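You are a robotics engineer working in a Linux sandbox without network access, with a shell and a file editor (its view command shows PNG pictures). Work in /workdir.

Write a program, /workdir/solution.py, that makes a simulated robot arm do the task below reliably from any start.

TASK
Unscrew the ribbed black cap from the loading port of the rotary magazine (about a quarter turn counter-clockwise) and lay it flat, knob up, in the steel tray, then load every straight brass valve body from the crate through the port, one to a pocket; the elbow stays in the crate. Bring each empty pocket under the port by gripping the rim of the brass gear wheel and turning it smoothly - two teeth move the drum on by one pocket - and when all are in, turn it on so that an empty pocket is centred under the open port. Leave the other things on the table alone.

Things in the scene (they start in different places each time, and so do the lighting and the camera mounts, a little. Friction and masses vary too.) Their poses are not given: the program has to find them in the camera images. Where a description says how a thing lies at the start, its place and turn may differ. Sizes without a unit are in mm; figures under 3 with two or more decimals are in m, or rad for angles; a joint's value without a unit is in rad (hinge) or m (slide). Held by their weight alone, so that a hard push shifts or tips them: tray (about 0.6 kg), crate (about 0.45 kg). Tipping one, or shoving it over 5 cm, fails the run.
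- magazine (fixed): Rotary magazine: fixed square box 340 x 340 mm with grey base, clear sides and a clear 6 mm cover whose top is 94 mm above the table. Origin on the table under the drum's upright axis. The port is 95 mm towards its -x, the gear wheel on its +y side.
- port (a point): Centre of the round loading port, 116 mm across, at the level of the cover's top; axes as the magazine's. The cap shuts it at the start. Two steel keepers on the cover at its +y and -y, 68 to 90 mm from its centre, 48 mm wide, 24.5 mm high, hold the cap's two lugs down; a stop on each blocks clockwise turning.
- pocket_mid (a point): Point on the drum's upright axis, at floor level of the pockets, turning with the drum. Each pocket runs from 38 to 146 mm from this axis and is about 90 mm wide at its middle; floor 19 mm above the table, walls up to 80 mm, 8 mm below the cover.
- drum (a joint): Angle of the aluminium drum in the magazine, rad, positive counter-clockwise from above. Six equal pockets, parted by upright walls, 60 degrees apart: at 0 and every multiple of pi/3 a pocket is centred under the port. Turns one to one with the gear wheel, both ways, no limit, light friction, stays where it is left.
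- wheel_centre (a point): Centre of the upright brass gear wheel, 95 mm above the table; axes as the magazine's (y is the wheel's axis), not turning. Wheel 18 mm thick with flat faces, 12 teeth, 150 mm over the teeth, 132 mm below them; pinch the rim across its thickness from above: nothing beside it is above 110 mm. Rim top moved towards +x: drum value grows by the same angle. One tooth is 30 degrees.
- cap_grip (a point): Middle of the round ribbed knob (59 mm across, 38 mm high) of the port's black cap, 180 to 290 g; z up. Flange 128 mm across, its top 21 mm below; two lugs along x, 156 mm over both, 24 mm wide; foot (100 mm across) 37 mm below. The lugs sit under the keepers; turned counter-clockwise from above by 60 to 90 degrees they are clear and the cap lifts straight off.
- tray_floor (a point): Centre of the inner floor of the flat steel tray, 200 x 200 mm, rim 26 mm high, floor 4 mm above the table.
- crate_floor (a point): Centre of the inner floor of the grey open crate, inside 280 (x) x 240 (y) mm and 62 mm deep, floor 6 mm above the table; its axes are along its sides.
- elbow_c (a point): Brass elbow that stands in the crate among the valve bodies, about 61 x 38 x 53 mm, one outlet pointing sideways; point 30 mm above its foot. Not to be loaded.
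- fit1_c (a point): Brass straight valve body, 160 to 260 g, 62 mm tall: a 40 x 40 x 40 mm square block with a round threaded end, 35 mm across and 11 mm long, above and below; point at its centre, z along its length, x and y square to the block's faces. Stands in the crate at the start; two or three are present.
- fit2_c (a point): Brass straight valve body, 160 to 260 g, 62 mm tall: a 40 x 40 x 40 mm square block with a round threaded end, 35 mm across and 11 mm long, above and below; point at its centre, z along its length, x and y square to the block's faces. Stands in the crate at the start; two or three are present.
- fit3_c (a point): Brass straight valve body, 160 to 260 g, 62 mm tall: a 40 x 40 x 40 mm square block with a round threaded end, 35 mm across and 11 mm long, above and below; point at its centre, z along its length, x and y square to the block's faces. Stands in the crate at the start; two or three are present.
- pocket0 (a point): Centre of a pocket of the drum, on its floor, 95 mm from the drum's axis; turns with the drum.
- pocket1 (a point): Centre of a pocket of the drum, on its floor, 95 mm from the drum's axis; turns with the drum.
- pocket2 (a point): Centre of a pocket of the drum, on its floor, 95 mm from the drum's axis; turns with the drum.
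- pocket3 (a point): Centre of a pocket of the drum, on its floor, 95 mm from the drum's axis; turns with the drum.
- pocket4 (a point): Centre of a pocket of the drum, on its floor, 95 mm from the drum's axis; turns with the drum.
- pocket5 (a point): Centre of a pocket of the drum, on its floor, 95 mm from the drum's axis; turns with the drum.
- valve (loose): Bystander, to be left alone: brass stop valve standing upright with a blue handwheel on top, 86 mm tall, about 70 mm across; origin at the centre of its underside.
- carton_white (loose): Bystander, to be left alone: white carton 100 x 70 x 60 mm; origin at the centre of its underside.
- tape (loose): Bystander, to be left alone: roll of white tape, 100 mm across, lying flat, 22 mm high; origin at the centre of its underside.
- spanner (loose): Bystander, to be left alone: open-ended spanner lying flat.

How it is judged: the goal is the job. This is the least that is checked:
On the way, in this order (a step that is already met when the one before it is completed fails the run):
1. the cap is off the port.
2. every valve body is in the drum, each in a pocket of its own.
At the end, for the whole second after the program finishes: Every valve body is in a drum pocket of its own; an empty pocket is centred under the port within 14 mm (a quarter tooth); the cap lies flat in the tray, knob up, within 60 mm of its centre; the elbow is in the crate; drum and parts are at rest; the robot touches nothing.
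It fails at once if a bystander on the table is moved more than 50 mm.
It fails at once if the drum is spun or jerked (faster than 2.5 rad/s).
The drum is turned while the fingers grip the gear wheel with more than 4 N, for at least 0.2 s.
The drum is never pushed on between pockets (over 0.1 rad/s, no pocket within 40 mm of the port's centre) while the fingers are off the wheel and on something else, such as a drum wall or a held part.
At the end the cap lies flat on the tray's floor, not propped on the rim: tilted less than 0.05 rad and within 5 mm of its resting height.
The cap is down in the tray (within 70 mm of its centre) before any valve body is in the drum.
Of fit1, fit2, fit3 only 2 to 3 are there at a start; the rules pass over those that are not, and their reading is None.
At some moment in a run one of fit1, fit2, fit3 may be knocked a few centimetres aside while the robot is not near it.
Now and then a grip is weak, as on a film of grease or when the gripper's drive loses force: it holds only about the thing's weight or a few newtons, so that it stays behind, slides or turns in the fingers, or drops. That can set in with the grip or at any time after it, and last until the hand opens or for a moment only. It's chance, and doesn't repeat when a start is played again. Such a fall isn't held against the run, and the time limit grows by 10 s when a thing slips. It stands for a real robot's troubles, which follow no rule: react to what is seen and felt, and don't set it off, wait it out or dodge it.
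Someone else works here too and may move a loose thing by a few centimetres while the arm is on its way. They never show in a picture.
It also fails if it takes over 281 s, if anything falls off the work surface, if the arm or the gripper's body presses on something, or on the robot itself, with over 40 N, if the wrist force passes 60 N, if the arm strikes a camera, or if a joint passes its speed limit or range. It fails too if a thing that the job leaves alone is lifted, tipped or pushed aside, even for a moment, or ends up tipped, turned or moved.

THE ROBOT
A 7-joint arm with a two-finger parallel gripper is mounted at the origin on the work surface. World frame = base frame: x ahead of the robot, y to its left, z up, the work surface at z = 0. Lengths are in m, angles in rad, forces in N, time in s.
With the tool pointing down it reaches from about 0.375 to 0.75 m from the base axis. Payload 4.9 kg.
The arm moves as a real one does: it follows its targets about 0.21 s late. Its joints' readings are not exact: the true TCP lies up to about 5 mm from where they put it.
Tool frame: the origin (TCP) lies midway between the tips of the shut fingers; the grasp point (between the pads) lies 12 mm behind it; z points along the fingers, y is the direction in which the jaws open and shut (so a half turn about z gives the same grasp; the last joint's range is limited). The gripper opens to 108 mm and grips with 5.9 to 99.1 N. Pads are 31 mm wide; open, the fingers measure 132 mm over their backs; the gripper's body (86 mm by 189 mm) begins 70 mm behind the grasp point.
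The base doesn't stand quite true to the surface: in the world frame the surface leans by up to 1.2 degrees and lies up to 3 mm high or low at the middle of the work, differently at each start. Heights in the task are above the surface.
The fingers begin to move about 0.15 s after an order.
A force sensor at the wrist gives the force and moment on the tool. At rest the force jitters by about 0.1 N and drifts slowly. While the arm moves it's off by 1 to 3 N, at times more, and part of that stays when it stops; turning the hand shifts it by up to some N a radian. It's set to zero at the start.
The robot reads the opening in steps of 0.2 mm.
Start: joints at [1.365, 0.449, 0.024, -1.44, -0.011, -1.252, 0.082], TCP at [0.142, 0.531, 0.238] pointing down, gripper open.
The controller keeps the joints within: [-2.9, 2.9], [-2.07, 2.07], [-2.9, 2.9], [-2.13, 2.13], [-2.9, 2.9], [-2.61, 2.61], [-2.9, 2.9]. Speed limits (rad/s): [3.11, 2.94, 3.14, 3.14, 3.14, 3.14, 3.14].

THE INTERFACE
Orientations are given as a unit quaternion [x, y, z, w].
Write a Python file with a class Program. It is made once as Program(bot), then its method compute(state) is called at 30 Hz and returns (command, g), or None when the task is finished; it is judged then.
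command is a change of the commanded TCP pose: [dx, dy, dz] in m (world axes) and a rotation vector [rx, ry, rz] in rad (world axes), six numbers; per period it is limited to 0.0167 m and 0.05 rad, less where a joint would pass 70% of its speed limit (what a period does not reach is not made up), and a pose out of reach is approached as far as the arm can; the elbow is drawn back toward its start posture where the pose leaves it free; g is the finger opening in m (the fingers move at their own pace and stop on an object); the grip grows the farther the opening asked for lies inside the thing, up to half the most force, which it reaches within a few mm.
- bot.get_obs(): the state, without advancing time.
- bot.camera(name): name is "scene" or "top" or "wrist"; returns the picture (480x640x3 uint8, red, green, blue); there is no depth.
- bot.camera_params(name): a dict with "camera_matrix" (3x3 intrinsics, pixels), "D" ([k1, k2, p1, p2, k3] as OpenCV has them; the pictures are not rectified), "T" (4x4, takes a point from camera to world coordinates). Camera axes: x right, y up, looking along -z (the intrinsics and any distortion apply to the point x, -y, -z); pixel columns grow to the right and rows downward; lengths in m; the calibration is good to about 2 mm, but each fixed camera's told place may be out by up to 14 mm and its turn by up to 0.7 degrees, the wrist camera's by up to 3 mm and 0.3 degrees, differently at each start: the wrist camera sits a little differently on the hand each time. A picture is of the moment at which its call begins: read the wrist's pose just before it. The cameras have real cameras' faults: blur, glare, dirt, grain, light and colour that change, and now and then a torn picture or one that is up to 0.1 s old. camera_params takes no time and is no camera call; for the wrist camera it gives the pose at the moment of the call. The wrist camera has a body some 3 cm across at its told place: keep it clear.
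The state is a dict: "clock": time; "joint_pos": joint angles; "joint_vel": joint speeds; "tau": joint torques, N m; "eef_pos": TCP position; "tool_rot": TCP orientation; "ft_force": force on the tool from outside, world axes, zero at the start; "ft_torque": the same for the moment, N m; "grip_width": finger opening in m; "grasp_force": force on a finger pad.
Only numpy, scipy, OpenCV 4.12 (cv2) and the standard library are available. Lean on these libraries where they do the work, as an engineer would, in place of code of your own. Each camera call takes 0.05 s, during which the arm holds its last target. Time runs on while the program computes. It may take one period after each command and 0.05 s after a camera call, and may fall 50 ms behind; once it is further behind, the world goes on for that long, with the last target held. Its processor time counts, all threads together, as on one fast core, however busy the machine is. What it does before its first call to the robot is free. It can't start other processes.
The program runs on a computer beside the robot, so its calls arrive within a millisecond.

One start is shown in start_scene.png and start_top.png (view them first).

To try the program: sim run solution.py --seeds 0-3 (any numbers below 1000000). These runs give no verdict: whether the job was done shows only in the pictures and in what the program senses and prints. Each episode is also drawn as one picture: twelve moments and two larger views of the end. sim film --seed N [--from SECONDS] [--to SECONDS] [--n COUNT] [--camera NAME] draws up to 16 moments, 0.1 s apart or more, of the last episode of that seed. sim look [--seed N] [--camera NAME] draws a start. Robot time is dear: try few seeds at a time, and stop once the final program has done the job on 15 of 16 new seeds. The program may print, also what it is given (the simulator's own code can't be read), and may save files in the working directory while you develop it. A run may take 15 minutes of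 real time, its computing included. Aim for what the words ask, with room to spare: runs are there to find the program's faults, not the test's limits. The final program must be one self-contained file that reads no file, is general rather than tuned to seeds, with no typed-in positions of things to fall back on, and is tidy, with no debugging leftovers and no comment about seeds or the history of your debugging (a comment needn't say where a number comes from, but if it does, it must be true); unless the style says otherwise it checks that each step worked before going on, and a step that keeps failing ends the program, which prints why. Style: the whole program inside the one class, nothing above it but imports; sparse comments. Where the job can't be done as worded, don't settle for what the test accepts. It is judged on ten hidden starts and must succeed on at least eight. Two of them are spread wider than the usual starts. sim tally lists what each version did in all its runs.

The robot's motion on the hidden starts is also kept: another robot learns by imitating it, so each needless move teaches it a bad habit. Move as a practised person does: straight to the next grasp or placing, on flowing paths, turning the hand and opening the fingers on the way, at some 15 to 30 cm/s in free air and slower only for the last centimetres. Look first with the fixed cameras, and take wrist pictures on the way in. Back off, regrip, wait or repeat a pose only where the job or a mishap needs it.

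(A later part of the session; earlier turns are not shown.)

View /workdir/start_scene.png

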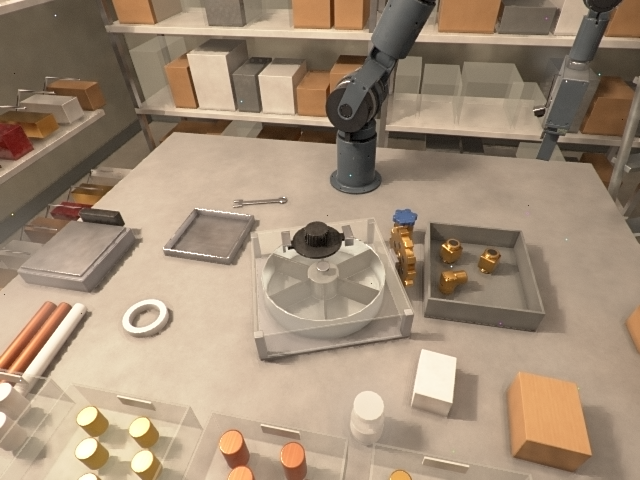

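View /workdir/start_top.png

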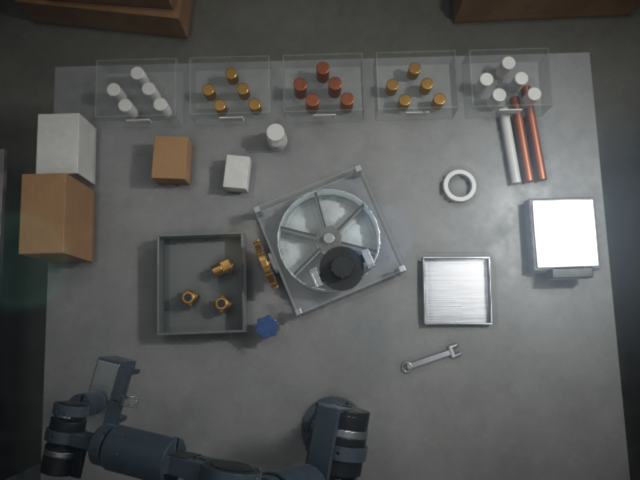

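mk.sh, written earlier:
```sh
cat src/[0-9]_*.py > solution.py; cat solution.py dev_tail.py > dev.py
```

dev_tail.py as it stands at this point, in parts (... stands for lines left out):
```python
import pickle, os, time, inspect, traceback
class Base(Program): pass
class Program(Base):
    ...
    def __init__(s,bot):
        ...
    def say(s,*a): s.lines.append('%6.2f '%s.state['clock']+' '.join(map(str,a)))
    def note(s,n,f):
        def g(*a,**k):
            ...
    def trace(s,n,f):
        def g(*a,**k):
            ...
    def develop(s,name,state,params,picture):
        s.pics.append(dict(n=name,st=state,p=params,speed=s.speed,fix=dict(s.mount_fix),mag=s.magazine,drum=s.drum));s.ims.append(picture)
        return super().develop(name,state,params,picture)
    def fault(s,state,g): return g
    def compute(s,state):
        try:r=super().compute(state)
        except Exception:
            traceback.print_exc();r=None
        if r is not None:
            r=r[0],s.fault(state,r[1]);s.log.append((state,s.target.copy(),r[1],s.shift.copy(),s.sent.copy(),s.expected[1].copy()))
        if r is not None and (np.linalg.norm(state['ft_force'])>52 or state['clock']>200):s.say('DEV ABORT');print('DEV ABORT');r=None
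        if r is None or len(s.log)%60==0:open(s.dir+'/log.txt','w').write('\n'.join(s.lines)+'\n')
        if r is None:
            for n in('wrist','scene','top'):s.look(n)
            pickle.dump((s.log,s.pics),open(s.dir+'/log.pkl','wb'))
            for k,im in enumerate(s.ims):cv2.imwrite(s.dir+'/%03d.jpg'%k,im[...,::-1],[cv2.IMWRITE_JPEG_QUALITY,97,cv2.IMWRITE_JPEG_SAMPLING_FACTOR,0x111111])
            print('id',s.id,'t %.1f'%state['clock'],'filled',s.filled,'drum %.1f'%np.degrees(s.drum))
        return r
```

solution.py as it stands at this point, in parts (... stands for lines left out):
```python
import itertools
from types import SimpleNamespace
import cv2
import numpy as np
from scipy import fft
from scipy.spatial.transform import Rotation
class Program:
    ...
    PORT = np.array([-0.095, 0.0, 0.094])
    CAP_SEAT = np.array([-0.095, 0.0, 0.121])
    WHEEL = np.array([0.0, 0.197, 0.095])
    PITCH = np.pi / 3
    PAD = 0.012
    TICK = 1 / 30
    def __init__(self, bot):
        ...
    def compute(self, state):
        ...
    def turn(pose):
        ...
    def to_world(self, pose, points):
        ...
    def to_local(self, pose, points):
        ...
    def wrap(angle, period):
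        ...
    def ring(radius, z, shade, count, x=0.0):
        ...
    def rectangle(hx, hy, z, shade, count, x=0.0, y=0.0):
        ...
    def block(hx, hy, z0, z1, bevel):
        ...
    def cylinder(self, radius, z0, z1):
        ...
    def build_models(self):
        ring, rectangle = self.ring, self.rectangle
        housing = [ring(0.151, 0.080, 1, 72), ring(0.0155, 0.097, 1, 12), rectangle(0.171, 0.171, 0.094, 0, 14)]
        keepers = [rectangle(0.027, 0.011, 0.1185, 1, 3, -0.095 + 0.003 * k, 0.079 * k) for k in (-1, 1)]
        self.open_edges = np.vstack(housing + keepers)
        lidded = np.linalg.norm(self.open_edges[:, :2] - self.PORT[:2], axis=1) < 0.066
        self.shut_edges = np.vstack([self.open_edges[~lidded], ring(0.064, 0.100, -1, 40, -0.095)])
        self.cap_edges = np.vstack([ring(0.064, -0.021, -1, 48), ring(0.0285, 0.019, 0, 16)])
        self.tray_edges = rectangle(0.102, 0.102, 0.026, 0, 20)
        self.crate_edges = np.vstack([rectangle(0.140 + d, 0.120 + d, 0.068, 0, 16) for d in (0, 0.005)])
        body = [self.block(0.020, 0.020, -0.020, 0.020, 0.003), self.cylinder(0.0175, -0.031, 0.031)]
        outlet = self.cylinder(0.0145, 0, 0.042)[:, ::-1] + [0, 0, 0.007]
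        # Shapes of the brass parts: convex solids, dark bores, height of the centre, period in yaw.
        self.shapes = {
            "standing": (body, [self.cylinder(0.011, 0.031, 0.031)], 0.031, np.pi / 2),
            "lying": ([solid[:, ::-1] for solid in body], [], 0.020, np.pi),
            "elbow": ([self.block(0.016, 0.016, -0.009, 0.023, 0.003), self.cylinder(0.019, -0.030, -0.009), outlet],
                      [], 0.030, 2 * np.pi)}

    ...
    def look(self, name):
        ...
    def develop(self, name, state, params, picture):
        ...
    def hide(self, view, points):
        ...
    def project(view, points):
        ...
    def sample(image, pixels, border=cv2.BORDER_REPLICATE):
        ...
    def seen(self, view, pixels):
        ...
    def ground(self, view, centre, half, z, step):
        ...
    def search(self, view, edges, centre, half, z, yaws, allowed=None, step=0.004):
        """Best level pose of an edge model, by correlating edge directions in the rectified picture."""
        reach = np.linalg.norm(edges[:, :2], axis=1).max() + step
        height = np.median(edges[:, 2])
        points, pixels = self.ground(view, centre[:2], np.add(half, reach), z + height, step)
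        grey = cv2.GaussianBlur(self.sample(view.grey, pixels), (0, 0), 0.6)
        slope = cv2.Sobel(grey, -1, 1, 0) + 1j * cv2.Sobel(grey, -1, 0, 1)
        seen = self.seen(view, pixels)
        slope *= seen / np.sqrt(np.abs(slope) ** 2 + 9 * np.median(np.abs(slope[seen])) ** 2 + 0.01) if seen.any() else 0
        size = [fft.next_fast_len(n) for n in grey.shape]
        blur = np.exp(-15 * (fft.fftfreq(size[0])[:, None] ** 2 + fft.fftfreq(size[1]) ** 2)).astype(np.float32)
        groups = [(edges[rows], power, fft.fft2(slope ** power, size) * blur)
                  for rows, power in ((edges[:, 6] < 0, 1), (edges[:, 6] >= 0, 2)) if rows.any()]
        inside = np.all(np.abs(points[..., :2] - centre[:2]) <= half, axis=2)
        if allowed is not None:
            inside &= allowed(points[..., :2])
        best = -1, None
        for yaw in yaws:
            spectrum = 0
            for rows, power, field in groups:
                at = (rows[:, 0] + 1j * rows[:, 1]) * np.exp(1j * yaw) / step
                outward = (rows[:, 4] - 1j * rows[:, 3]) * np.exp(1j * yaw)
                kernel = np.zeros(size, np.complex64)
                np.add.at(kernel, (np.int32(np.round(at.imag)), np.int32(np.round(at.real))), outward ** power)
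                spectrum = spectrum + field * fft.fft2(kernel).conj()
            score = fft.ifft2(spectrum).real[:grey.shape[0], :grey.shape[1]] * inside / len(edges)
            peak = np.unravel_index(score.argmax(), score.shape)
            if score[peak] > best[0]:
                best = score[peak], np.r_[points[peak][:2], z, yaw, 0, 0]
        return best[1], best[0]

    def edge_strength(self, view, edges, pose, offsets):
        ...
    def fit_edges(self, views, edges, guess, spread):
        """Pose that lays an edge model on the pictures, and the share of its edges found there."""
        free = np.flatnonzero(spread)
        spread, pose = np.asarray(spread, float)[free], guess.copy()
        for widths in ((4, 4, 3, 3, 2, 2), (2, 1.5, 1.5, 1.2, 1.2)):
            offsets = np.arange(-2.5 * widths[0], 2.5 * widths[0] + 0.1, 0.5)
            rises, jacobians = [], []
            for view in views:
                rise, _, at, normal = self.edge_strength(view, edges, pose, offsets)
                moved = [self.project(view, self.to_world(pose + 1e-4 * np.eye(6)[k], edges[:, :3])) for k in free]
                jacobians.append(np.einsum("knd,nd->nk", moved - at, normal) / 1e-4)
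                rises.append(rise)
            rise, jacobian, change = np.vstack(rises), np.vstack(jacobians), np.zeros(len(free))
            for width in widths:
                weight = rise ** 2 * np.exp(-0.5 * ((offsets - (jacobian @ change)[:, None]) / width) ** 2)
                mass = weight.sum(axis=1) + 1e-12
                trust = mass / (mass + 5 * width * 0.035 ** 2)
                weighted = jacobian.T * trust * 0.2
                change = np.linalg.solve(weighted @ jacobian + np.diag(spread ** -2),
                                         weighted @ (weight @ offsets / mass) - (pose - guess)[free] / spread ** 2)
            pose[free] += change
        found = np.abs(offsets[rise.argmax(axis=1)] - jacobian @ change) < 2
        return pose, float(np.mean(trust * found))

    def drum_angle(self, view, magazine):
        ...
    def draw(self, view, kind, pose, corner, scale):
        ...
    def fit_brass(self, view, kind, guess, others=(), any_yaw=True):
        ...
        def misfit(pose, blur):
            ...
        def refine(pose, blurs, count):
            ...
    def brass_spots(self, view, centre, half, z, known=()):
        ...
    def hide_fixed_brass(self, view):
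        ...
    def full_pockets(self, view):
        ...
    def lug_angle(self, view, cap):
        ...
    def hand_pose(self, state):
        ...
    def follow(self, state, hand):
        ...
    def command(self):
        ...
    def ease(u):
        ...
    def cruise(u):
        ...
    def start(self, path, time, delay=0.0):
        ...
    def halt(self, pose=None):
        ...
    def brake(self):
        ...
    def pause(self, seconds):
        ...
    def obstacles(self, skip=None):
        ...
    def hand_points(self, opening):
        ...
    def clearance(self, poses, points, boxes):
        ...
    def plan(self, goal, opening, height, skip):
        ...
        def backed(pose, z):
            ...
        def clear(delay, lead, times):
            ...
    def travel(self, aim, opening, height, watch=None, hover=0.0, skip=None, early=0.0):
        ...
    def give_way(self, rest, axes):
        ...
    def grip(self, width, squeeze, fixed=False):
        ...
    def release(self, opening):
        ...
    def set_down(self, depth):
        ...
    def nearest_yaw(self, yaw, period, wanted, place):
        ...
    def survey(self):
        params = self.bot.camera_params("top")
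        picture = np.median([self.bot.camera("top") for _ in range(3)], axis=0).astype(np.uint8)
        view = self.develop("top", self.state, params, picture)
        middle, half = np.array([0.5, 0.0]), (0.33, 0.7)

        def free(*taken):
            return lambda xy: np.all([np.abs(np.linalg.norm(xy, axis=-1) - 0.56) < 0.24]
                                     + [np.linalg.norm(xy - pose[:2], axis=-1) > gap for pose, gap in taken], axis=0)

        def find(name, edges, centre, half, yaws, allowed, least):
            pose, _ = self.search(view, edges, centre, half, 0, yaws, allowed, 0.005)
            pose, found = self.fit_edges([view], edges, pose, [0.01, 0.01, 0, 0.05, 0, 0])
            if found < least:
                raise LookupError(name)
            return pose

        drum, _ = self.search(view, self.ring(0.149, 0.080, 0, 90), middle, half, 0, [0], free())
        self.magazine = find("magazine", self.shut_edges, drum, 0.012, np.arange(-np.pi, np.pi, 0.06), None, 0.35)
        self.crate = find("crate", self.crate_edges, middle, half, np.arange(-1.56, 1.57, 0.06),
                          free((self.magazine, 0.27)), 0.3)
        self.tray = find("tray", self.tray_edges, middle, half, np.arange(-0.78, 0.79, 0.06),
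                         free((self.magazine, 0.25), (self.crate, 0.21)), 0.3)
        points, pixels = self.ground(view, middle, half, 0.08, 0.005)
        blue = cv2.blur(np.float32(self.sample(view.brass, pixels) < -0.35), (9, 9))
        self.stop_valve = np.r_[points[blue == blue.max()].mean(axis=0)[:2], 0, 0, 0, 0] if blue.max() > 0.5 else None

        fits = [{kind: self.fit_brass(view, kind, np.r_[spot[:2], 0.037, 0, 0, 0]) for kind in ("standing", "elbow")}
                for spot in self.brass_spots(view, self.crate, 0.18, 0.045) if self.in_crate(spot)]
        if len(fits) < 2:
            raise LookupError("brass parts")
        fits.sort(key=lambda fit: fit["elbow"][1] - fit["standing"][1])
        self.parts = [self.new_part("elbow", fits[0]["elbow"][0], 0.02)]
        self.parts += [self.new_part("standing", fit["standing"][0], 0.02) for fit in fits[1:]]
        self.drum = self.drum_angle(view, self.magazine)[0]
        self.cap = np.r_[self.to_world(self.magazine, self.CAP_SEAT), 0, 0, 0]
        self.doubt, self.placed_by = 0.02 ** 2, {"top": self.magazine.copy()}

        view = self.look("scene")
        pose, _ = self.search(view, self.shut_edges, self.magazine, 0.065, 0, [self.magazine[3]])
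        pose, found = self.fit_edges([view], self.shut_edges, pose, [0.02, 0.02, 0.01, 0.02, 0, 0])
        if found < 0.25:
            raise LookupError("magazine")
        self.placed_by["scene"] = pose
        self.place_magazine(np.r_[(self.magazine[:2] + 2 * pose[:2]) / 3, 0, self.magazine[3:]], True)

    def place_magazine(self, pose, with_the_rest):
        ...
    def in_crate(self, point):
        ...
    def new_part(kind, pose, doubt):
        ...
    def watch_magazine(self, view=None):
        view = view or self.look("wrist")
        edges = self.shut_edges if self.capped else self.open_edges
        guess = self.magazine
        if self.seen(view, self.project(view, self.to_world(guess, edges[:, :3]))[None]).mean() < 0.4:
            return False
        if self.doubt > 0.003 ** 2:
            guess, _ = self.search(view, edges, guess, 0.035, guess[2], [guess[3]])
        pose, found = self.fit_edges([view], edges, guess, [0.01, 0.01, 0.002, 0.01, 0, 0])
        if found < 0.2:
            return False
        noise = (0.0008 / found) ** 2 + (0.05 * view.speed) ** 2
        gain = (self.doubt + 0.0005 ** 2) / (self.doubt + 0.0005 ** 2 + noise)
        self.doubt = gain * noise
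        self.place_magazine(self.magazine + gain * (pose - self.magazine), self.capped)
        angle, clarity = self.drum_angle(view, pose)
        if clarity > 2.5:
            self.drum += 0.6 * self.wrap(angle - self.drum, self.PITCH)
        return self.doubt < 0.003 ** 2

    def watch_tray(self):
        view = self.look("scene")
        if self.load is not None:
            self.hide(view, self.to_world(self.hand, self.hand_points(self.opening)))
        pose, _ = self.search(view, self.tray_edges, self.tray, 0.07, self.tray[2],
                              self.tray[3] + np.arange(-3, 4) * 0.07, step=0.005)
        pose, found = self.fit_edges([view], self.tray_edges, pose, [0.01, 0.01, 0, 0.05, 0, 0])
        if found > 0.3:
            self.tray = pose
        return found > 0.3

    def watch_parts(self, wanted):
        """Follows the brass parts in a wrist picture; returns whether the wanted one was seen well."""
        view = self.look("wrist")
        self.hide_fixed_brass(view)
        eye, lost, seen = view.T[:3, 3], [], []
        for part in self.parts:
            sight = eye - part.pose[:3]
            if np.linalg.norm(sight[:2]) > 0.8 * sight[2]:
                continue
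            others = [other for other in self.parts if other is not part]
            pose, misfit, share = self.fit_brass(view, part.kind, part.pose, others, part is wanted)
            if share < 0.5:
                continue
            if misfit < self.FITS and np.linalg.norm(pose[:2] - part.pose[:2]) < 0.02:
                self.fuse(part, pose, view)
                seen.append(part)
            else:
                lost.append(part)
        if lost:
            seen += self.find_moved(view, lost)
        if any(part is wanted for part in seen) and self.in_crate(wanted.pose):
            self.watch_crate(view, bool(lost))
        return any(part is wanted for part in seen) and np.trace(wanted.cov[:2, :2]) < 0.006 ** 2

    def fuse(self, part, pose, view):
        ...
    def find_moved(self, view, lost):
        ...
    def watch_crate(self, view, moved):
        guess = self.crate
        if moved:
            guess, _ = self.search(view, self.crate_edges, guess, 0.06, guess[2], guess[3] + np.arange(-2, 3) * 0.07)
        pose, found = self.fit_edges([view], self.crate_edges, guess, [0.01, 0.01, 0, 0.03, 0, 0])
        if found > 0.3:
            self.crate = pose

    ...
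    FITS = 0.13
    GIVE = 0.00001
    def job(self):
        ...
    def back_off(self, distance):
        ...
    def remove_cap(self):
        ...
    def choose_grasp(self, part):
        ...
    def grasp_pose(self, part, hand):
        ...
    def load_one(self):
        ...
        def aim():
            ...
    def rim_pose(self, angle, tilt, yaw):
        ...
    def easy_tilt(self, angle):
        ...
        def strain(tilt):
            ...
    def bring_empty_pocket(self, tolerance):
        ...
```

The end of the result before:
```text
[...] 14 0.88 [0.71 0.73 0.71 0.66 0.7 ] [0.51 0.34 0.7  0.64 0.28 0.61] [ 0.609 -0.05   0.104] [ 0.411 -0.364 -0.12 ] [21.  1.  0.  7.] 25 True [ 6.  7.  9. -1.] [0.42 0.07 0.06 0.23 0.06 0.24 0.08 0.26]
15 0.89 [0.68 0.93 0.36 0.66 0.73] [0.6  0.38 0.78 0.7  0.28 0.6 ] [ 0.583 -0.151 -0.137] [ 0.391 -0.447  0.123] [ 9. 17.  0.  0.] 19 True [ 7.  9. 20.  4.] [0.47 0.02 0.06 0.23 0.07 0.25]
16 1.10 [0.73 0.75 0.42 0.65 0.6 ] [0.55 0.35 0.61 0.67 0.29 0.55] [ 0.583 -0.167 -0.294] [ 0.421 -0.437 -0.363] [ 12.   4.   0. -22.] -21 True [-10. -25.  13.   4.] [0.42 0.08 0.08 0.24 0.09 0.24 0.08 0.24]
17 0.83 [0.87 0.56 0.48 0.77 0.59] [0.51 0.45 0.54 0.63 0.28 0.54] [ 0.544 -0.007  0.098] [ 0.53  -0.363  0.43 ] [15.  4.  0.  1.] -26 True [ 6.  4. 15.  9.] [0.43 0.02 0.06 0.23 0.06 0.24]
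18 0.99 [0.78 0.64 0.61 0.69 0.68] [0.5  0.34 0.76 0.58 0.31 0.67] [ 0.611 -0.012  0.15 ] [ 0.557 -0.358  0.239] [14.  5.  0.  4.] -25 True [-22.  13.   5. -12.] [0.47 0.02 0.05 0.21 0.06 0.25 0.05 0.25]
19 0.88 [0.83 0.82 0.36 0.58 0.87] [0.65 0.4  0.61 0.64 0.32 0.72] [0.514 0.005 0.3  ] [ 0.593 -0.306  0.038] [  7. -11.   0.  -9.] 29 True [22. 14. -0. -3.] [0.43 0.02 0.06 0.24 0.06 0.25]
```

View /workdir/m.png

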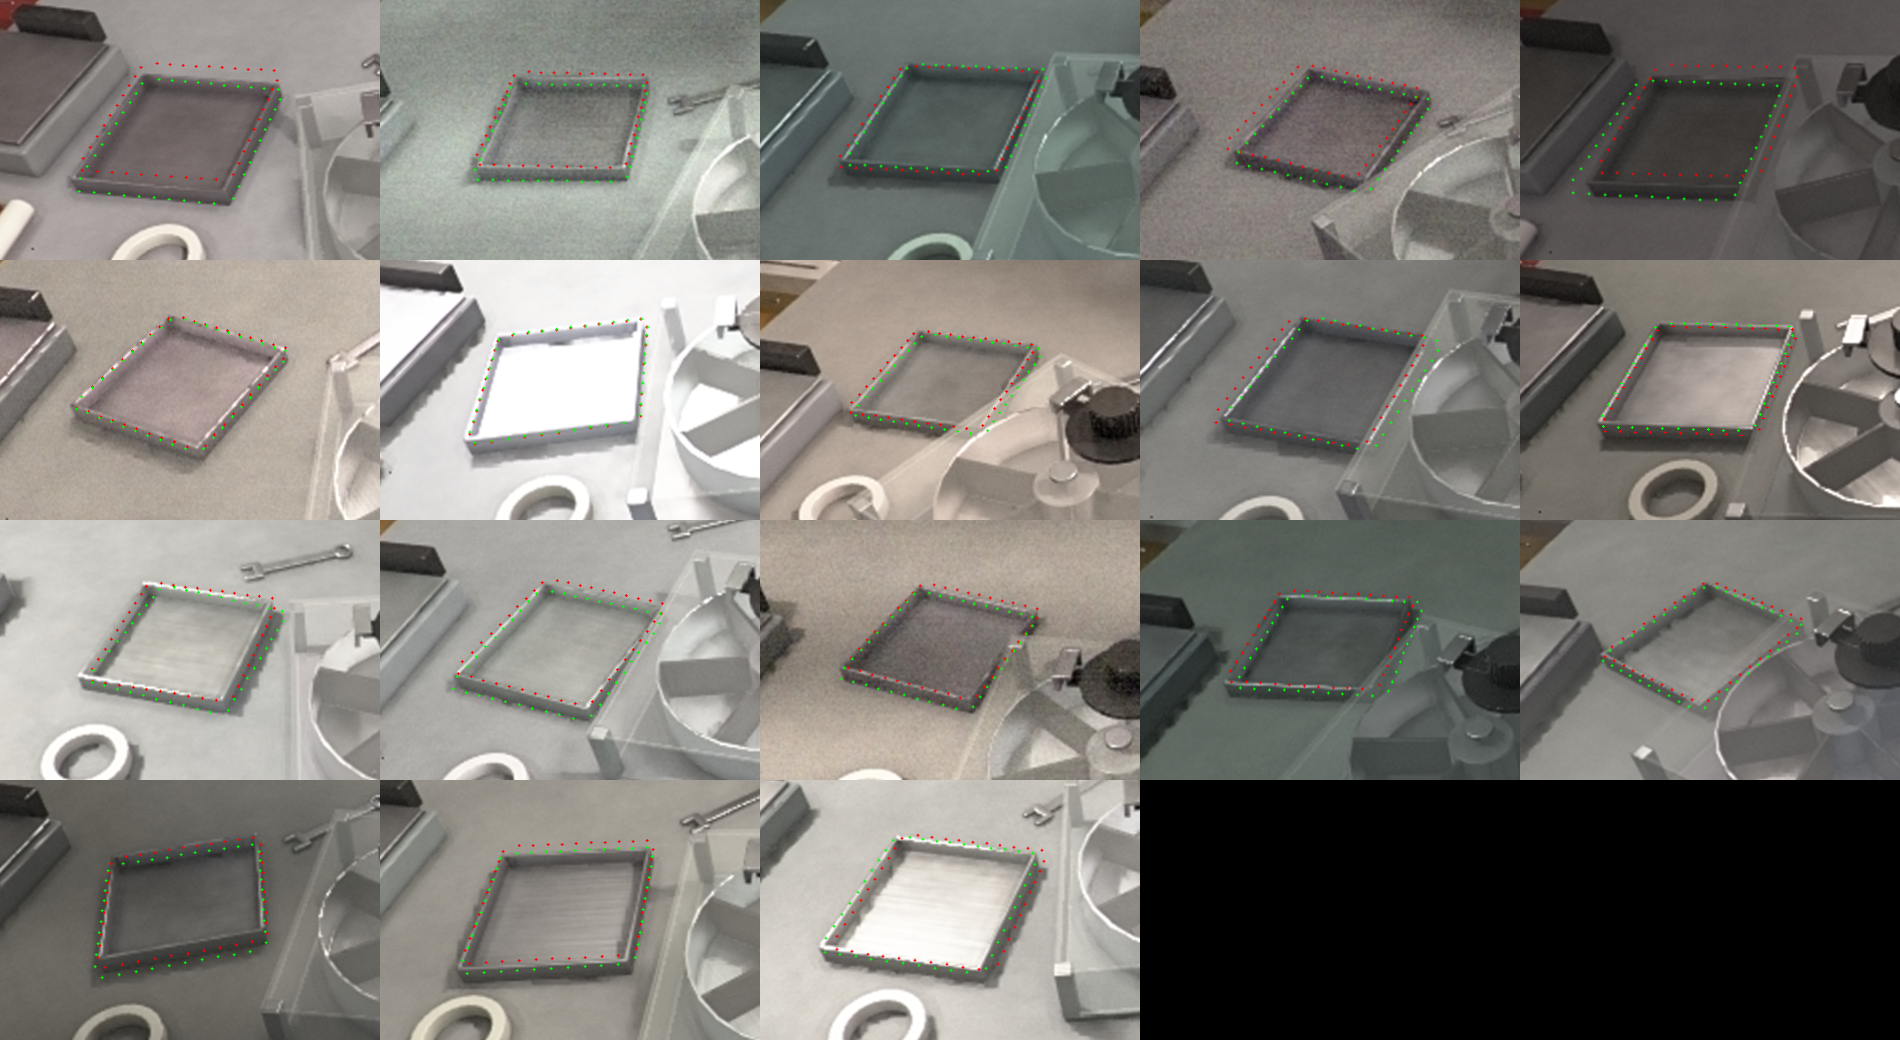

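```bash
cd /workdir; cat > ed.py <<'E'
import glob
def rep(a,b):
    n=0
    for f in glob.glob('src/*.py'):
        s=open(f).read()
        if a in s:
            assert s.count(a)==1,('multi',a);open(f,'w').write(s.replace(a,b));n+=1
    assert n==1,('missing',n,a)
def between(a,b,new):
    for f in glob.glob('src/*.py'):
        s=open(f).read()
        if a in s:
            i=s.index(a);j=s.index(b,i+1) if b else len(s);open(f,'w').write(s[:i]+new+s[j:]);return
    assert 0,a
E
python3 - <<'E'
from ed import *
rep("""        reach = np.linalg.norm(edges[:, :2], axis=1).max() + step
        height = np.median(edges[:, 2])
""","""        height = np.median(edges[:, 2])
        sight = (view.T[:2, 3] - centre[:2]) / (view.T[2, 3] - z - height)
        reach = np.linalg.norm(edges[:, :2], axis=1).max() + 0.02
""")
rep("""                at = (rows[:, 0] + 1j * rows[:, 1]) * np.exp(1j * yaw) / step
""","""                at = ((rows[:, 0] + 1j * rows[:, 1]) * np.exp(1j * yaw) - complex(*sight) * (rows[:, 2] - height)) / step
""")
rep("""        self.tray_edges = rectangle(0.102, 0.102, 0.026, 0, 20)
""","""        self.tray_rim = rectangle(0.102, 0.102, 0.026, 0, 20)
        self.tray_edges = np.vstack([self.tray_rim, rectangle(0.102, 0.102, 0.002, 0, 16)])
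""")
rep("""        found = np.abs(offsets[rise.argmax(axis=1)] - jacobian @ change) < 2
""","""        found = (rise * (np.abs(offsets - (jacobian @ change)[:, None]) < 1.5)).max(axis=1) > 0.6 * rise.max(axis=1)
""")
between("        def find(name, edges","        points, pixels = self.ground(view, middle","""        def find(edges, centre, half, yaws, allowed=None):
            pose, _ = self.search(view, edges, centre, half, 0, yaws, allowed, 0.005)
            return self.fit_edges([view], edges, pose, [0.01, 0.01, 0, 0.05, 0, 0])

        tried = []
        while len(tried) < 4 and not any(found > 0.6 for _, found in tried):
            allowed = free(*((pose, 0.04) for pose, _ in tried))
            drum, _ = self.search(view, self.ring(0.149, 0.080, 0, 90), middle, half, 0, [0], allowed)
            tried.append(find(self.shut_edges, drum, 0.012, np.arange(-np.pi, np.pi, 0.06)))
        self.magazine, found = max(tried, key=lambda fit: fit[1])
        if found < 0.45:
            raise LookupError("magazine")
        self.crate, _ = find(self.crate_edges, middle, half, np.arange(-1.56, 1.57, 0.06), free((self.magazine, 0.27)))
        self.tray, found = find(self.tray_rim, middle, half, np.arange(-0.78, 0.79, 0.06),
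                                free((self.magazine, 0.25), (self.crate, 0.21)))
        if found < 0.3:
            raise LookupError("tray")
""")
E
sh mk.sh; OMP_NUM_THREADS=1 python3 t3.py | cut -c1-190
```

View /workdir/m.png

```text
0 0.92 [0.78 0.96 0.85 0.67 0.55] [0.51 0.35 0.82 0.67 0.31 0.56] [ 0.614 -0.062  0.448] [ 0.541 -0.463  0.102] [ 22.   8.   0. -19.] -26 True [  4. -13.  14.   0.] [0.43 0.03 0.06 0.26 0.06
1 0.91 [0.84 0.89 0.74 0.73 0.77] [0.6  0.4  0.66 0.59 0.34 0.55] [ 0.542  0.025 -0.072] [ 0.404 -0.369  0.186] [  9.   1.   0. -10.] 24 True [ 17.   2. -11.  -9.] [0.41 0.02 0.05 0.25 0.05 
2 0.90 [0.87 0.94 0.87 0.7  0.75] [0.54 0.43 0.76 0.64 0.35 0.52] [ 0.56  -0.103  0.115] [ 0.484 -0.428  0.094] [-4. -2.  0.  9.] 15 True [-20.  26.   9.  -3.] [0.48 0.03 0.04 0.26 0.05 0.26
3 1.17 [0.38 0.85 0.97 0.92 0.75 0.76] [0.49 0.25 0.46 0.36 0.81 0.53 0.35 0.57] [ 0.596 -0.043 -0.068] [ 0.412 -0.353 -0.026] [ 14.   2.   0. -13.] 28 True [ 23.  -6.  13. -23.] [0.48 0.04 
4 0.88 [0.82 0.83 0.77 0.72 0.75] [0.57 0.37 0.58 0.56 0.34 0.59] [ 0.578 -0.079 -0.512] [ 0.407 -0.422 -0.068] [ 6. 19.  0. 34.] 24 True [ -6.   7.   1. -17.] [0.41 0.03 0.07 0.25 0.07 0.26
5 0.88 [0.85 0.92 0.79 0.75 0.72] [0.55 0.39 0.55 0.66 0.32 0.44] [ 0.531 -0.092  0.108] [ 0.567 -0.434 -0.007] [-7. -3.  0.  3.] -16 True [ -9.   2. -14. -14.] [0.46 0.02 0.07 0.23 0.06 0.2
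6 0.91 [0.81 0.95 0.67 0.6  0.59] [0.56 0.39 0.76 0.68 0.4  0.48] [ 0.587 -0.14   0.153] [ 0.51  -0.446  0.141] [ 24. -15.   0. -24.] 20 True [18. -6.  4. 11.] [0.44 0.02 0.08 0.23 0.05 0.25
7 0.87 [0.91 0.94 0.84 0.83 0.74] [0.51 0.49 0.68 0.51 0.37 0.62] [0.624 0.01  0.221] [ 0.499 -0.409 -0.202] [ 1. -5.  0.  8.] -29 True [-8. -8. -1. -3.] [0.39 0.02 0.07 0.22 0.06 0.26]
8 0.91 [0.88 0.97 0.95 0.64 0.82] [0.63 0.42 0.65 0.68 0.32 0.61] [ 0.569 -0.098  0.295] [ 0.558 -0.415  0.367] [  1.  -4.   0. -13.] 28 True [-14.  -6.   2.   1.] [0.45 0.02 0.08 0.21 0.08 
9 0.88 [0.85 0.96 0.78 0.68 0.73] [0.52 0.42 0.67 0.56 0.3  0.44] [ 0.596 -0.18  -0.4  ] [ 0.377 -0.462  0.008] [1. 6. 0. 4.] 19 True [21. -0.  5. -8.] [0.49 0.01 0.06 0.26 0.05 0.26]
10 0.84 [0.86 0.97 0.91 0.75 0.59] [0.59 0.41 0.73 0.66 0.36 0.47] [ 0.582 -0.084  0.014] [ 0.544 -0.39   0.001] [ -1.   5.   0. -43.] 20 True [-7. -5.  1. -9.] [0.49 0.02 0.06 0.26 0.05 0.2
11 0.90 [0.78 0.75 0.81 0.76 0.62] [0.46 0.35 0.43 0.5  0.28 0.43] [ 0.552 -0.12   0.193] [ 0.511 -0.433  0.179] [ -1. -12.   0.  15.] -16 True [-13.  10.   2.  -4.] [0.45 0.02 0.06 0.27 0.0
12 0.99 [0.83 0.78 0.7  0.63 0.61] [0.65 0.44 0.63 0.71 0.34 0.64] [0.546 0.062 0.336] [ 0.476 -0.303  0.036] [  1.   5.   0. -23.] -22 True [ 7. 11. 16.  4.] [0.47 0.01 0.07 0.19 0.07 0.23]
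13 0.93 [0.85 0.93 0.6  0.69 0.62] [0.55 0.41 0.65 0.53 0.36 0.48] [ 0.552 -0.085 -0.021] [ 0.512 -0.403 -0.138] [8. 1. 0. 6.] 16 True [ 22.   5.   2. -11.] [0.44 0.05 0.06 0.28 0.07 0.27 0.
14 0.96 [0.79 0.96 0.89 0.7  0.77] [0.51 0.37 0.7  0.64 0.3  0.48] [ 0.609 -0.05   0.104] [ 0.411 -0.364 -0.12 ] [ 7. -5.  0.  7.] 25 True [ 6.  7.  9. -1.] [0.42 0.07 0.06 0.23 0.06 0.24 0.
15 0.85 [0.79 0.96 0.56 0.7  0.61] [0.6  0.43 0.78 0.7  0.32 0.52] [ 0.583 -0.151 -0.137] [ 0.391 -0.447  0.123] [  5.   1.   0. -26.] 19 True [ 7.  9. 20.  4.] [0.47 0.02 0.06 0.23 0.07 0.2
16 0.99 [0.78 0.84 0.74 0.69 0.68] [0.54 0.38 0.61 0.67 0.32 0.44] [ 0.583 -0.167 -0.298] [ 0.421 -0.437 -0.363] [  5.   5.   0. -15.] -21 True [-10. -25.  13.   1.] [0.42 0.08 0.08 0.24 0.0
17 0.80 [0.88 0.76 0.76 0.82 0.81] [0.5  0.47 0.54 0.62 0.29 0.49] [ 0.544 -0.007  0.098] [ 0.53  -0.363  0.43 ] [-5. -8.  0. 12.] -26 True [ 6.  4. 15.  9.] [0.43 0.02 0.06 0.23 0.06 0.24]
18 0.92 [0.8  0.96 0.81 0.72 0.87] [0.5  0.34 0.75 0.57 0.35 0.6 ] [ 0.611 -0.012  0.15 ] [ 0.557 -0.358  0.239] [ 16.  -2.   0. -14.] -25 True [-22.  13.   5. -12.] [0.47 0.02 0.05 0.21 0.0
19 1.04 [0.88 0.84 0.62 0.68 0.78] [0.65 0.42 0.61 0.64 0.35 0.7 ] [0.514 0.005 0.3  ] [ 0.593 -0.306  0.038] [  7.  -5.   0. -11.] 29 True [22. 14.  0. -3.] [0.43 0.02 0.06 0.24 0.06 0.25]
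```

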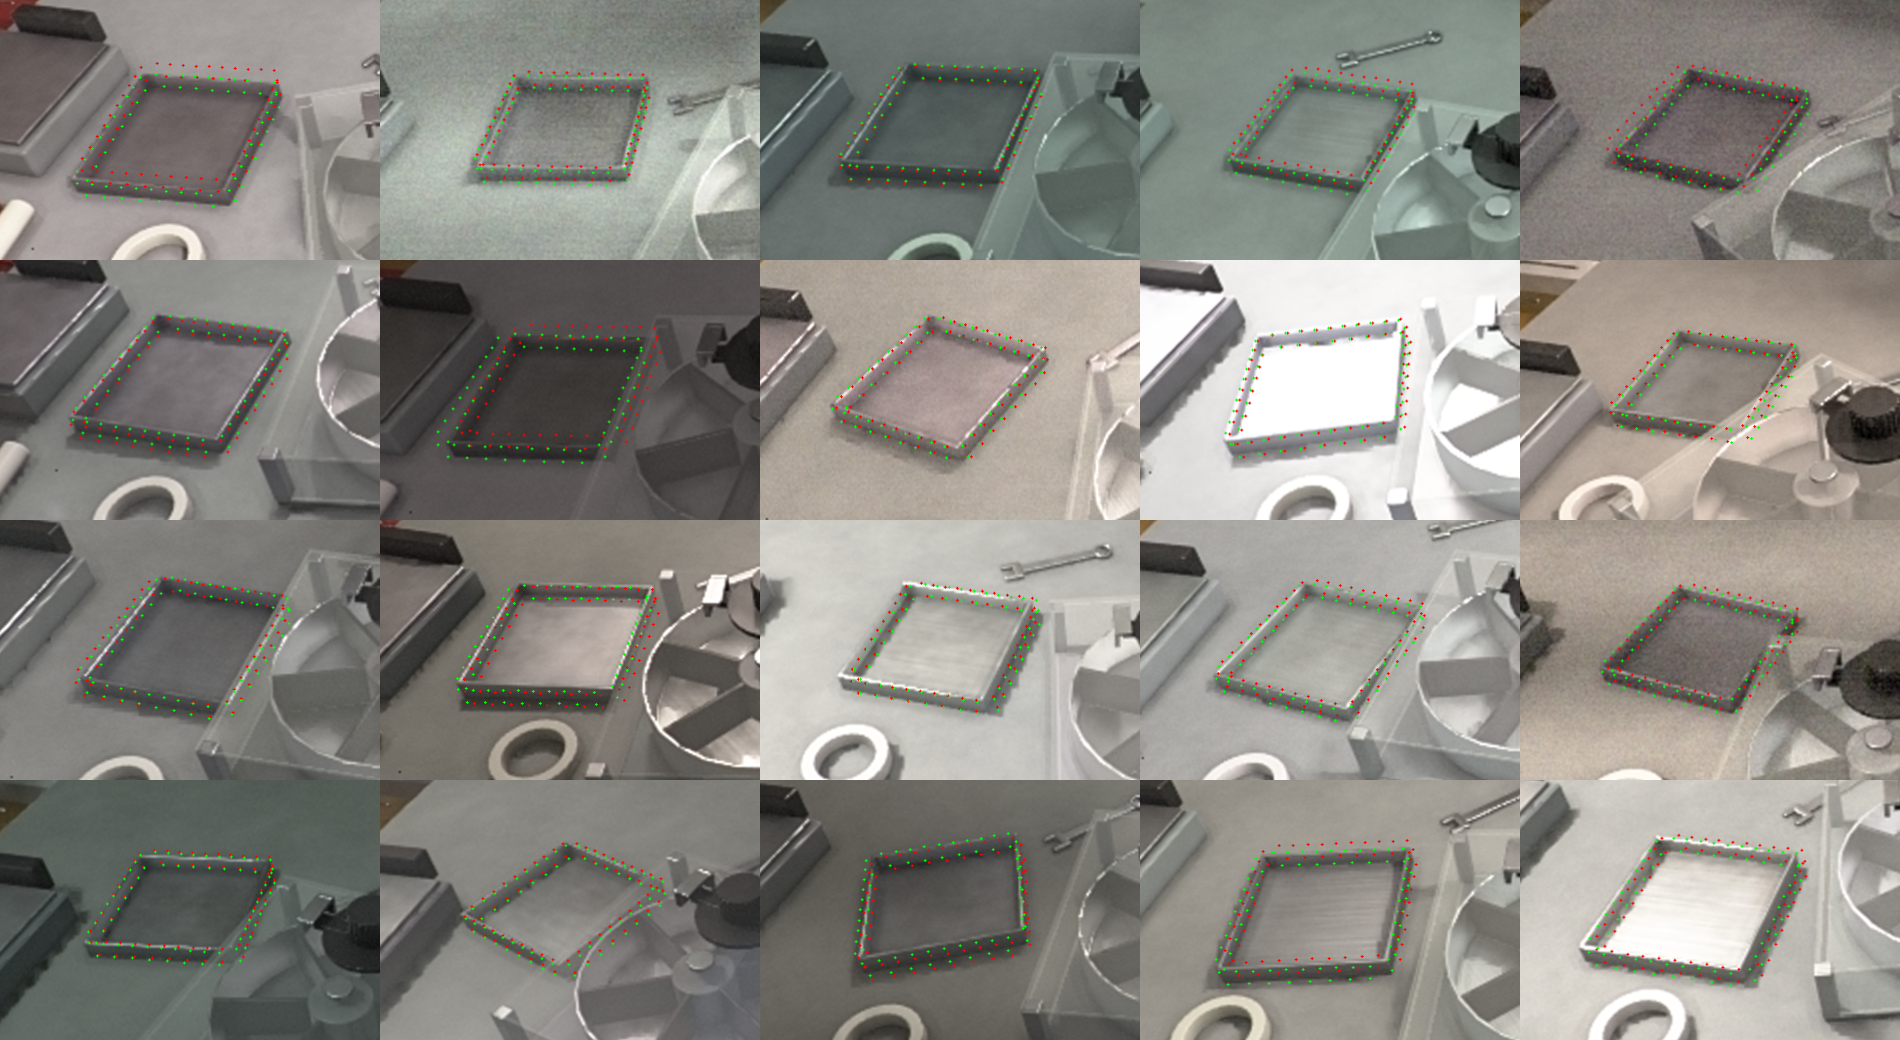

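```bash
cd /workdir; python3 - <<'E'
from ed import *
rep("""        view = self.look("scene")
        if self.load""","""        self.look("wrist")
        view = self.look("top")
        if self.load""")
rep("""        if found > 0.3:
            self.tray = pose
        return found > 0.3""","""        if found > 0.5 and _ > .35:
            self.tray = pose
        return found > 0.3""")
E
sh mk.sh; sim run dev.py --seeds 1; grep -v '  \. ' runs/*/log.txt
```

```text
seed 1: stopped at 24.39 s: the force at the wrist passed 60 N (24.39 s, 0.17 s of it while the program computed)
  peaks (forces smoothed over 0.04 s; joint_speed as a share of its limit): {'wrist_N': 61.64, 'joint_speed': 0.42}
  printed:
    DEV ABORT
seed 1 drawn, picture: /workdir/pics/film_23_1.png
1 run
  5.03 travel arrived 4.6s hand [ 0.468 -0.124  0.123  0.115  0.002] shift [  3.  -10.2   3.3] w 87.9 gf 0 Fmax 3 drum 19.4
  5.77 grip True 0.7s hand [ 0.468 -0.124  0.115  0.115 -0.001] shift [  3.  -10.2   3.4] w 58.4 gf 50 Fmax 1 drum 19.4
 10.80 travel arrived 3.2s hand [ 0.48  -0.445  0.066  0.88  -0.   ] shift [-7.6 -6.8  0. ] w 58.4 gf 50 Fmax 4 drum 19.4
 11.53 set_down True 0.7s hand [ 0.479 -0.445  0.033  0.879 -0.   ] shift [0. 0. 0.] w 58.4 gf 49 Fmax 2 drum 19.4
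 11.87 release None 0.3s hand [ 0.48  -0.445  0.032  0.879 -0.001] shift [0. 0. 0.] w 76.3 gf 0 Fmax 34 drum 19.4
 15.53 travel arrived 3.7s hand [0.551 0.084 0.155 0.105 0.181] shift [-0.4  0.9 -0.1] w 52.0 gf 0 Fmax 3 drum 15.4
 16.27 grip True 0.7s hand [0.55  0.084 0.145 0.107 0.18 ] shift [-0.4  0.8 -0.1] w 17.8 gf 50 Fmax 5 drum 15.4
 17.88 release None 0.4s hand [ 0.538  0.084  0.148  0.104 -0.181] shift [-0.4  0.8  1.2] w 35.9 gf 0 Fmax 12 drum -3.0
 20.17 travel arrived 2.3s hand [ 0.556  0.295  0.046  0.536 -0.001] shift [-1.3  4.3  0.1] w 66.0 gf 0 Fmax 3 drum -3.0
 20.67 grip True 0.5s hand [ 0.556  0.295  0.037  0.532 -0.002] shift [-1.3  4.3  0.1] w 39.8 gf 50 Fmax 9 drum -3.0
 23.77 travel arrived 3.1s hand [ 0.469 -0.117  0.077  1.624 -0.   ] shift [0. 0. 0.] w 39.8 gf 50 Fmax 7 drum -3.0
 24.27 set_down True 0.5s hand [ 0.468 -0.117  0.051  1.624  0.   ] shift [0. 0. 0.] w 39.8 gf 50 Fmax 3 drum -3.0
 24.27 DEV ABORT
```

```bash
cd /workdir; cat > tl.py <<'E'
import pickle,numpy as np,sys
np.set_printoptions(precision=1,suppress=True,linewidth=200)
log,pics=pickle.load(open('runs/%s/log.pkl'%sys.argv[1],'rb'))
for a,b in zip(sys.argv[2::2],sys.argv[3::2]):
  for l in log:
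    s=l[0]
    if float(a)<=s['clock']<=float(b):print('%.2f'%s['clock'],'p',s['eef_pos']*1e3,'cmd',l[1][:3]*1e3,'exp-p',(l[5][:3]-s['eef_pos'])*1e3,'F',s['ft_force'],'M',s['ft_torque']*10,'w %.1f g %.1f gf %.1f'%(s['grip_width']*1e3,l[2]*1e3,s['grasp_force']))
  print()
E
ls runs; python3 tl.py $(ls runs) 5.2 5.9 11.4 11.9 15.8 16.5 17.3 17.9 20.3 21 24.0 24.5; grep -E 'drum_angle|full_p' runs/*/log.txt | cut -c1-100 | tail -22
```

View /workdir/pics/film_23_1.png

```text
72910
  0.00      . drum_angle 0   (0.262, np.float32(4.5558934))
  2.67      . drum_angle 10   (0.271, np.float32(2.8270514))
  2.95      . drum_angle 11   (0.262, np.float32(4.3699727))
  3.23      . drum_angle 12   (0.271, np.float32(4.8992724))
  3.52      . drum_angle 13   (0.271, np.float32(5.116948))
  3.80      . drum_angle 14   (0.279, np.float32(5.3021555))
  4.08      . drum_angle 15   (0.297, np.float32(5.237612))
  4.37      . drum_angle 16   (0.349, np.float32(4.094606))
  4.65      . drum_angle 17   (0.349, np.float32(4.2880983))
 13.00      . drum_angle 46   (0.279, np.float32(2.3473337))
 13.28      . drum_angle 47   (0.262, np.float32(3.580027))
 13.57      . drum_angle 48   (0.297, np.float32(3.1290889))
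 13.85      . drum_angle 49   (0.288, np.float32(4.131243))
 14.13      . drum_angle 50   (0.271, np.float32(3.5688214))
 14.42      . drum_angle 51   (0.271, np.float32(5.0156097))
 14.70      . drum_angle 52   (0.262, np.float32(5.166492))
 14.98      . drum_angle 53   (0.271, np.float32(5.1614304))
 17.50      . drum_angle 54   (-0.052, np.float32(5.9862423))
 17.50      . full_pockets 54   (set(), {2, 3, 4})
Traceback (most recent call last):
  File "/workdir/tl.py", line 3, in <module>
    log,pics=pickle.load(open('runs/%s/log.pkl'%sys.argv[1],'rb'))
                         ~~~~^^^^^^^^^^^^^^^^^^^^^^^^^^^^^^^^^^^^
FileNotFoundError: [Errno 2] No such file or directory: 'runs/72910/log.pkl'
```

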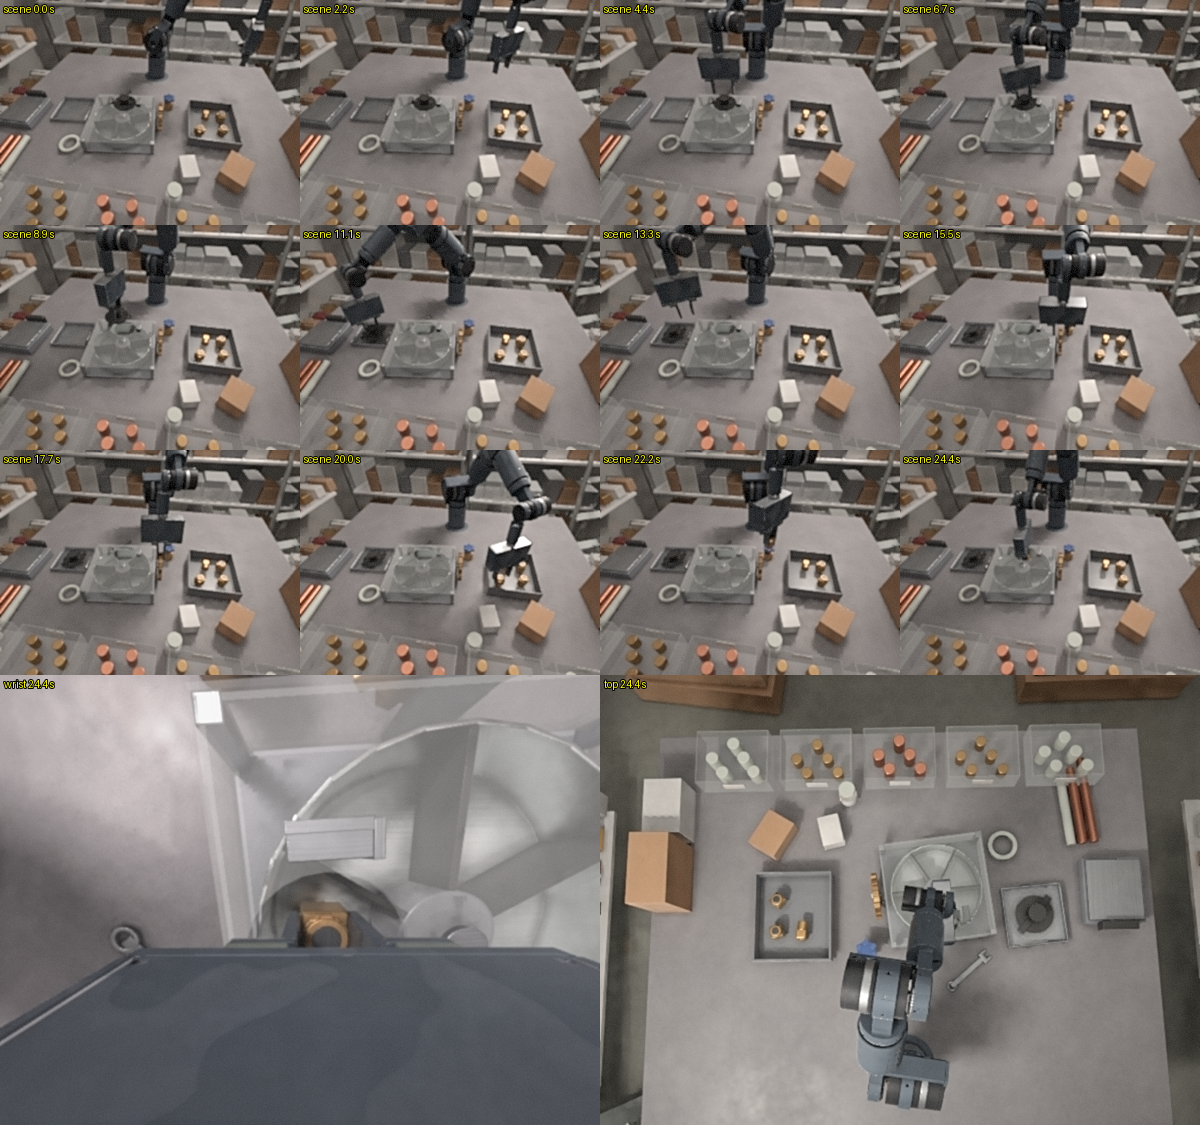

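```bash
cd /workdir; python3 - <<'E'
s=open('dev_tail.py').read()
s=s.replace("""            for n in('wrist','scene','top'):s.look(n)
""","""            try:
                for n in('wrist','scene','top'):s.look(n)
            except BaseException:pass
""").replace("if r is None or len(s.log)%60==0:open(s.dir+'/log.txt','w').write('\\n'.join(s.lines)+'\\n')","if r is None or len(s.log)%60==0 or np.linalg.norm(state['ft_force'])>40:open(s.dir+'/log.txt','w').write('\\n'.join(s.lines)+'\\n');pickle.dump((s.log,s.pics),open(s.dir+'/log.pkl','wb'))").replace("np.linalg.norm(state['ft_force'])>52 or ","")
s=s.replace("s.ims.append(picture)","cv2.imwrite(s.dir+'/%03d.jpg'%(len(s.pics)-1),picture[...,::-1],[cv2.IMWRITE_JPEG_QUALITY,95,cv2.IMWRITE_JPEG_SAMPLING_FACTOR,0x111111])")
s=s.replace("            for k,im in enumerate(s.ims):cv2.imwrite(s.dir+'/%03d.jpg'%k,im[...,::-1],[cv2.IMWRITE_JPEG_QUALITY,97,cv2.IMWRITE_JPEG_SAMPLING_FACTOR,0x111111])\n","")
s=s.replace("len(s.log)%60==0 or np.linalg.norm(state['ft_force'])>40","np.linalg.norm(state['ft_force'])>40")
s=s.replace("        if r is None or np.linalg","        if len(s.log)%30==0:open(s.dir+'/log.txt','w').write('\\n'.join(s.lines)+'\\n')\n        if r is None or np.linalg")
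open('dev_tail.py','w').write(s)
E
sh mk.sh; cat dev.py - > exp.py <<'E'
class B2(Program):pass
class Program(B2):
    def job(s):
        s.survey();yield
        yaw = s.magazine[3]
        yield from s.travel(lambda: np.r_[s.cap[:2], s.cap[2] - s.PAD + 0.002, yaw, 0, 0],0.088, 0.1, s.watch_magazine, 0.04)
        for g in (.062,.058,.0575,.057,.0565,.056,.055,.050,.057,.0575,.058,.0583,.0576):
            s.opening=g;yield from s.pause(.45);print(g,s.state['grip_width'],s.state['grasp_force'])
        for v in(-.005,):
            m=s.start(lambda u:np.array([0,0,v*u,0,0,0]),1.5)
            while s.moves and s.state['ft_force'][2]<38:
                yield
        s.halt();yield from s.pause(.3)
E
sim run exp.py --seeds 4; ls -t runs | head -1 > last; python3 tl.py $(cat last) 10.5 13.5 | awk 'NR%3==0'
```

```text
seed 4: ran (13.43 s, 0.17 s of it while the program computed)
  peaks (forces smoothed over 0.04 s; joint_speed as a share of its limit): {'wrist_N': 46.98, 'joint_speed': 0.27}
  printed:
    0.062 0.062486999999999994 0.0
    0.058 0.058670999999999994 25.548056066036224
    0.0575 0.058511999999999995 40.29220033669844
    0.057 0.058352999999999995 49.51568389311433
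    0.0565 0.058352999999999995 49.51193547807634
    0.056 0.058352999999999995 49.50863482430577
    0.055 0.058352999999999995 49.506081975996494
    0.05 0.058352999999999995 49.50340546667576
    0.057 0.058352999999999995 49.50281063094735
    0.0575 0.058511999999999995 40.257397633977234
    0.058 0.058670999999999994 25.494369864463806
    0.0583 0.058670999999999994 17.03504830598831
    0.0576 0.058511999999999995 37.24585519674292
    id 31569 t 12.0 filled set() drum -17.3
seed 4 drawn, picture: /workdir/pics/film_24_4.png
1 run
10.58 p [ 447.9 -106.2  115.7] cmd [ 447.9 -106.2  115.7] exp-p [-0.  0. -0.] F [1.8 1.1 3.9] M [ 2.6 -2.8 -0.1] w 58.5 g 57.6 gf 37.0
10.68 p [ 447.9 -106.2  115.7] cmd [ 447.9 -106.2  115.7] exp-p [-0.  0. -0.] F [1.5 1.1 4. ] M [ 2.7 -2.8  0. ] w 58.5 g 57.6 gf 37.2
10.78 p [ 447.9 -106.2  115.7] cmd [ 447.9 -106.2  115.7] exp-p [-0.  0. -0.] F [1.5 1.  3.9] M [ 2.6 -2.6 -0. ] w 58.5 g 57.6 gf 37.2
10.88 p [ 447.9 -106.2  115.7] cmd [ 447.9 -106.2  115.3] exp-p [-0.  0. -0.] F [1.2 1.  4.2] M [ 2.7 -2.5 -0.1] w 58.5 g 57.6 gf 37.2
10.98 p [ 447.9 -106.2  115.7] cmd [ 447.9 -106.2  115. ] exp-p [-0.   0.  -0.1] F [1.1 1.4 6.6] M [ 3.4 -1.4 -0.1] w 58.5 g 57.6 gf 37.2
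11.08 p [ 447.9 -106.2  115.7] cmd [ 447.9 -106.2  114.7] exp-p [-0.   0.  -0.3] F [ 0.1  2.2 10.9] M [ 4.7  0.3 -0.1] w 58.5 g 57.6 gf 37.2
11.18 p [ 447.9 -106.2  115.6] cmd [ 447.9 -106.2  114.3] exp-p [-0.   0.  -0.6] F [-0.5  2.5 15.4] M [ 6.2  2.4 -0.1] w 58.5 g 57.6 gf 37.2
11.28 p [ 447.9 -106.2  115.6] cmd [ 447.9 -106.2  114. ] exp-p [-0.   0.  -0.9] F [-1.9  3.2 20.3] M [ 7.7  4.6 -0.1] w 58.5 g 57.6 gf 37.2
11.38 p [ 447.9 -106.2  115.6] cmd [ 447.9 -106.2  113.7] exp-p [-0.   0.  -1.2] F [-2.9  4.1 25.4] M [ 9.3  6.9 -0.2] w 58.5 g 57.6 gf 37.2
11.48 p [ 447.9 -106.2  115.6] cmd [ 447.9 -106.2  113.3] exp-p [-0.   0.  -1.5] F [-3.6  4.9 30.1] M [10.9  9.1 -0.2] w 58.5 g 57.6 gf 37.2
11.58 p [ 447.9 -106.2  115.6] cmd [ 447.9 -106.2  113. ] exp-p [-0.   0.  -1.8] F [-5.   5.4 35.3] M [12.5 11.4 -0.3] w 58.5 g 57.6 gf 37.2
11.68 p [ 447.9 -106.2  115.5] cmd [ 447.9 -106.2  112.9] exp-p [-0.   0.  -2.1] F [-5.9  6.1 40.3] M [14.1 13.8 -0.2] w 58.5 g 57.6 gf 37.1
11.78 p [ 447.9 -106.2  115.5] cmd [ 447.9 -106.2  112.9] exp-p [-0.   0.  -2.4] F [-6.6  6.3 43.7] M [15.3 15.4 -0.2] w 58.5 g 57.6 gf 37.1
11.88 p [ 447.9 -106.2  115.5] cmd [ 447.9 -106.2  112.9] exp-p [-0.   0.  -2.5] F [-7.   6.8 45.2] M [15.7 16.2 -0.3] w 58.5 g 57.6 gf 37.1
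```

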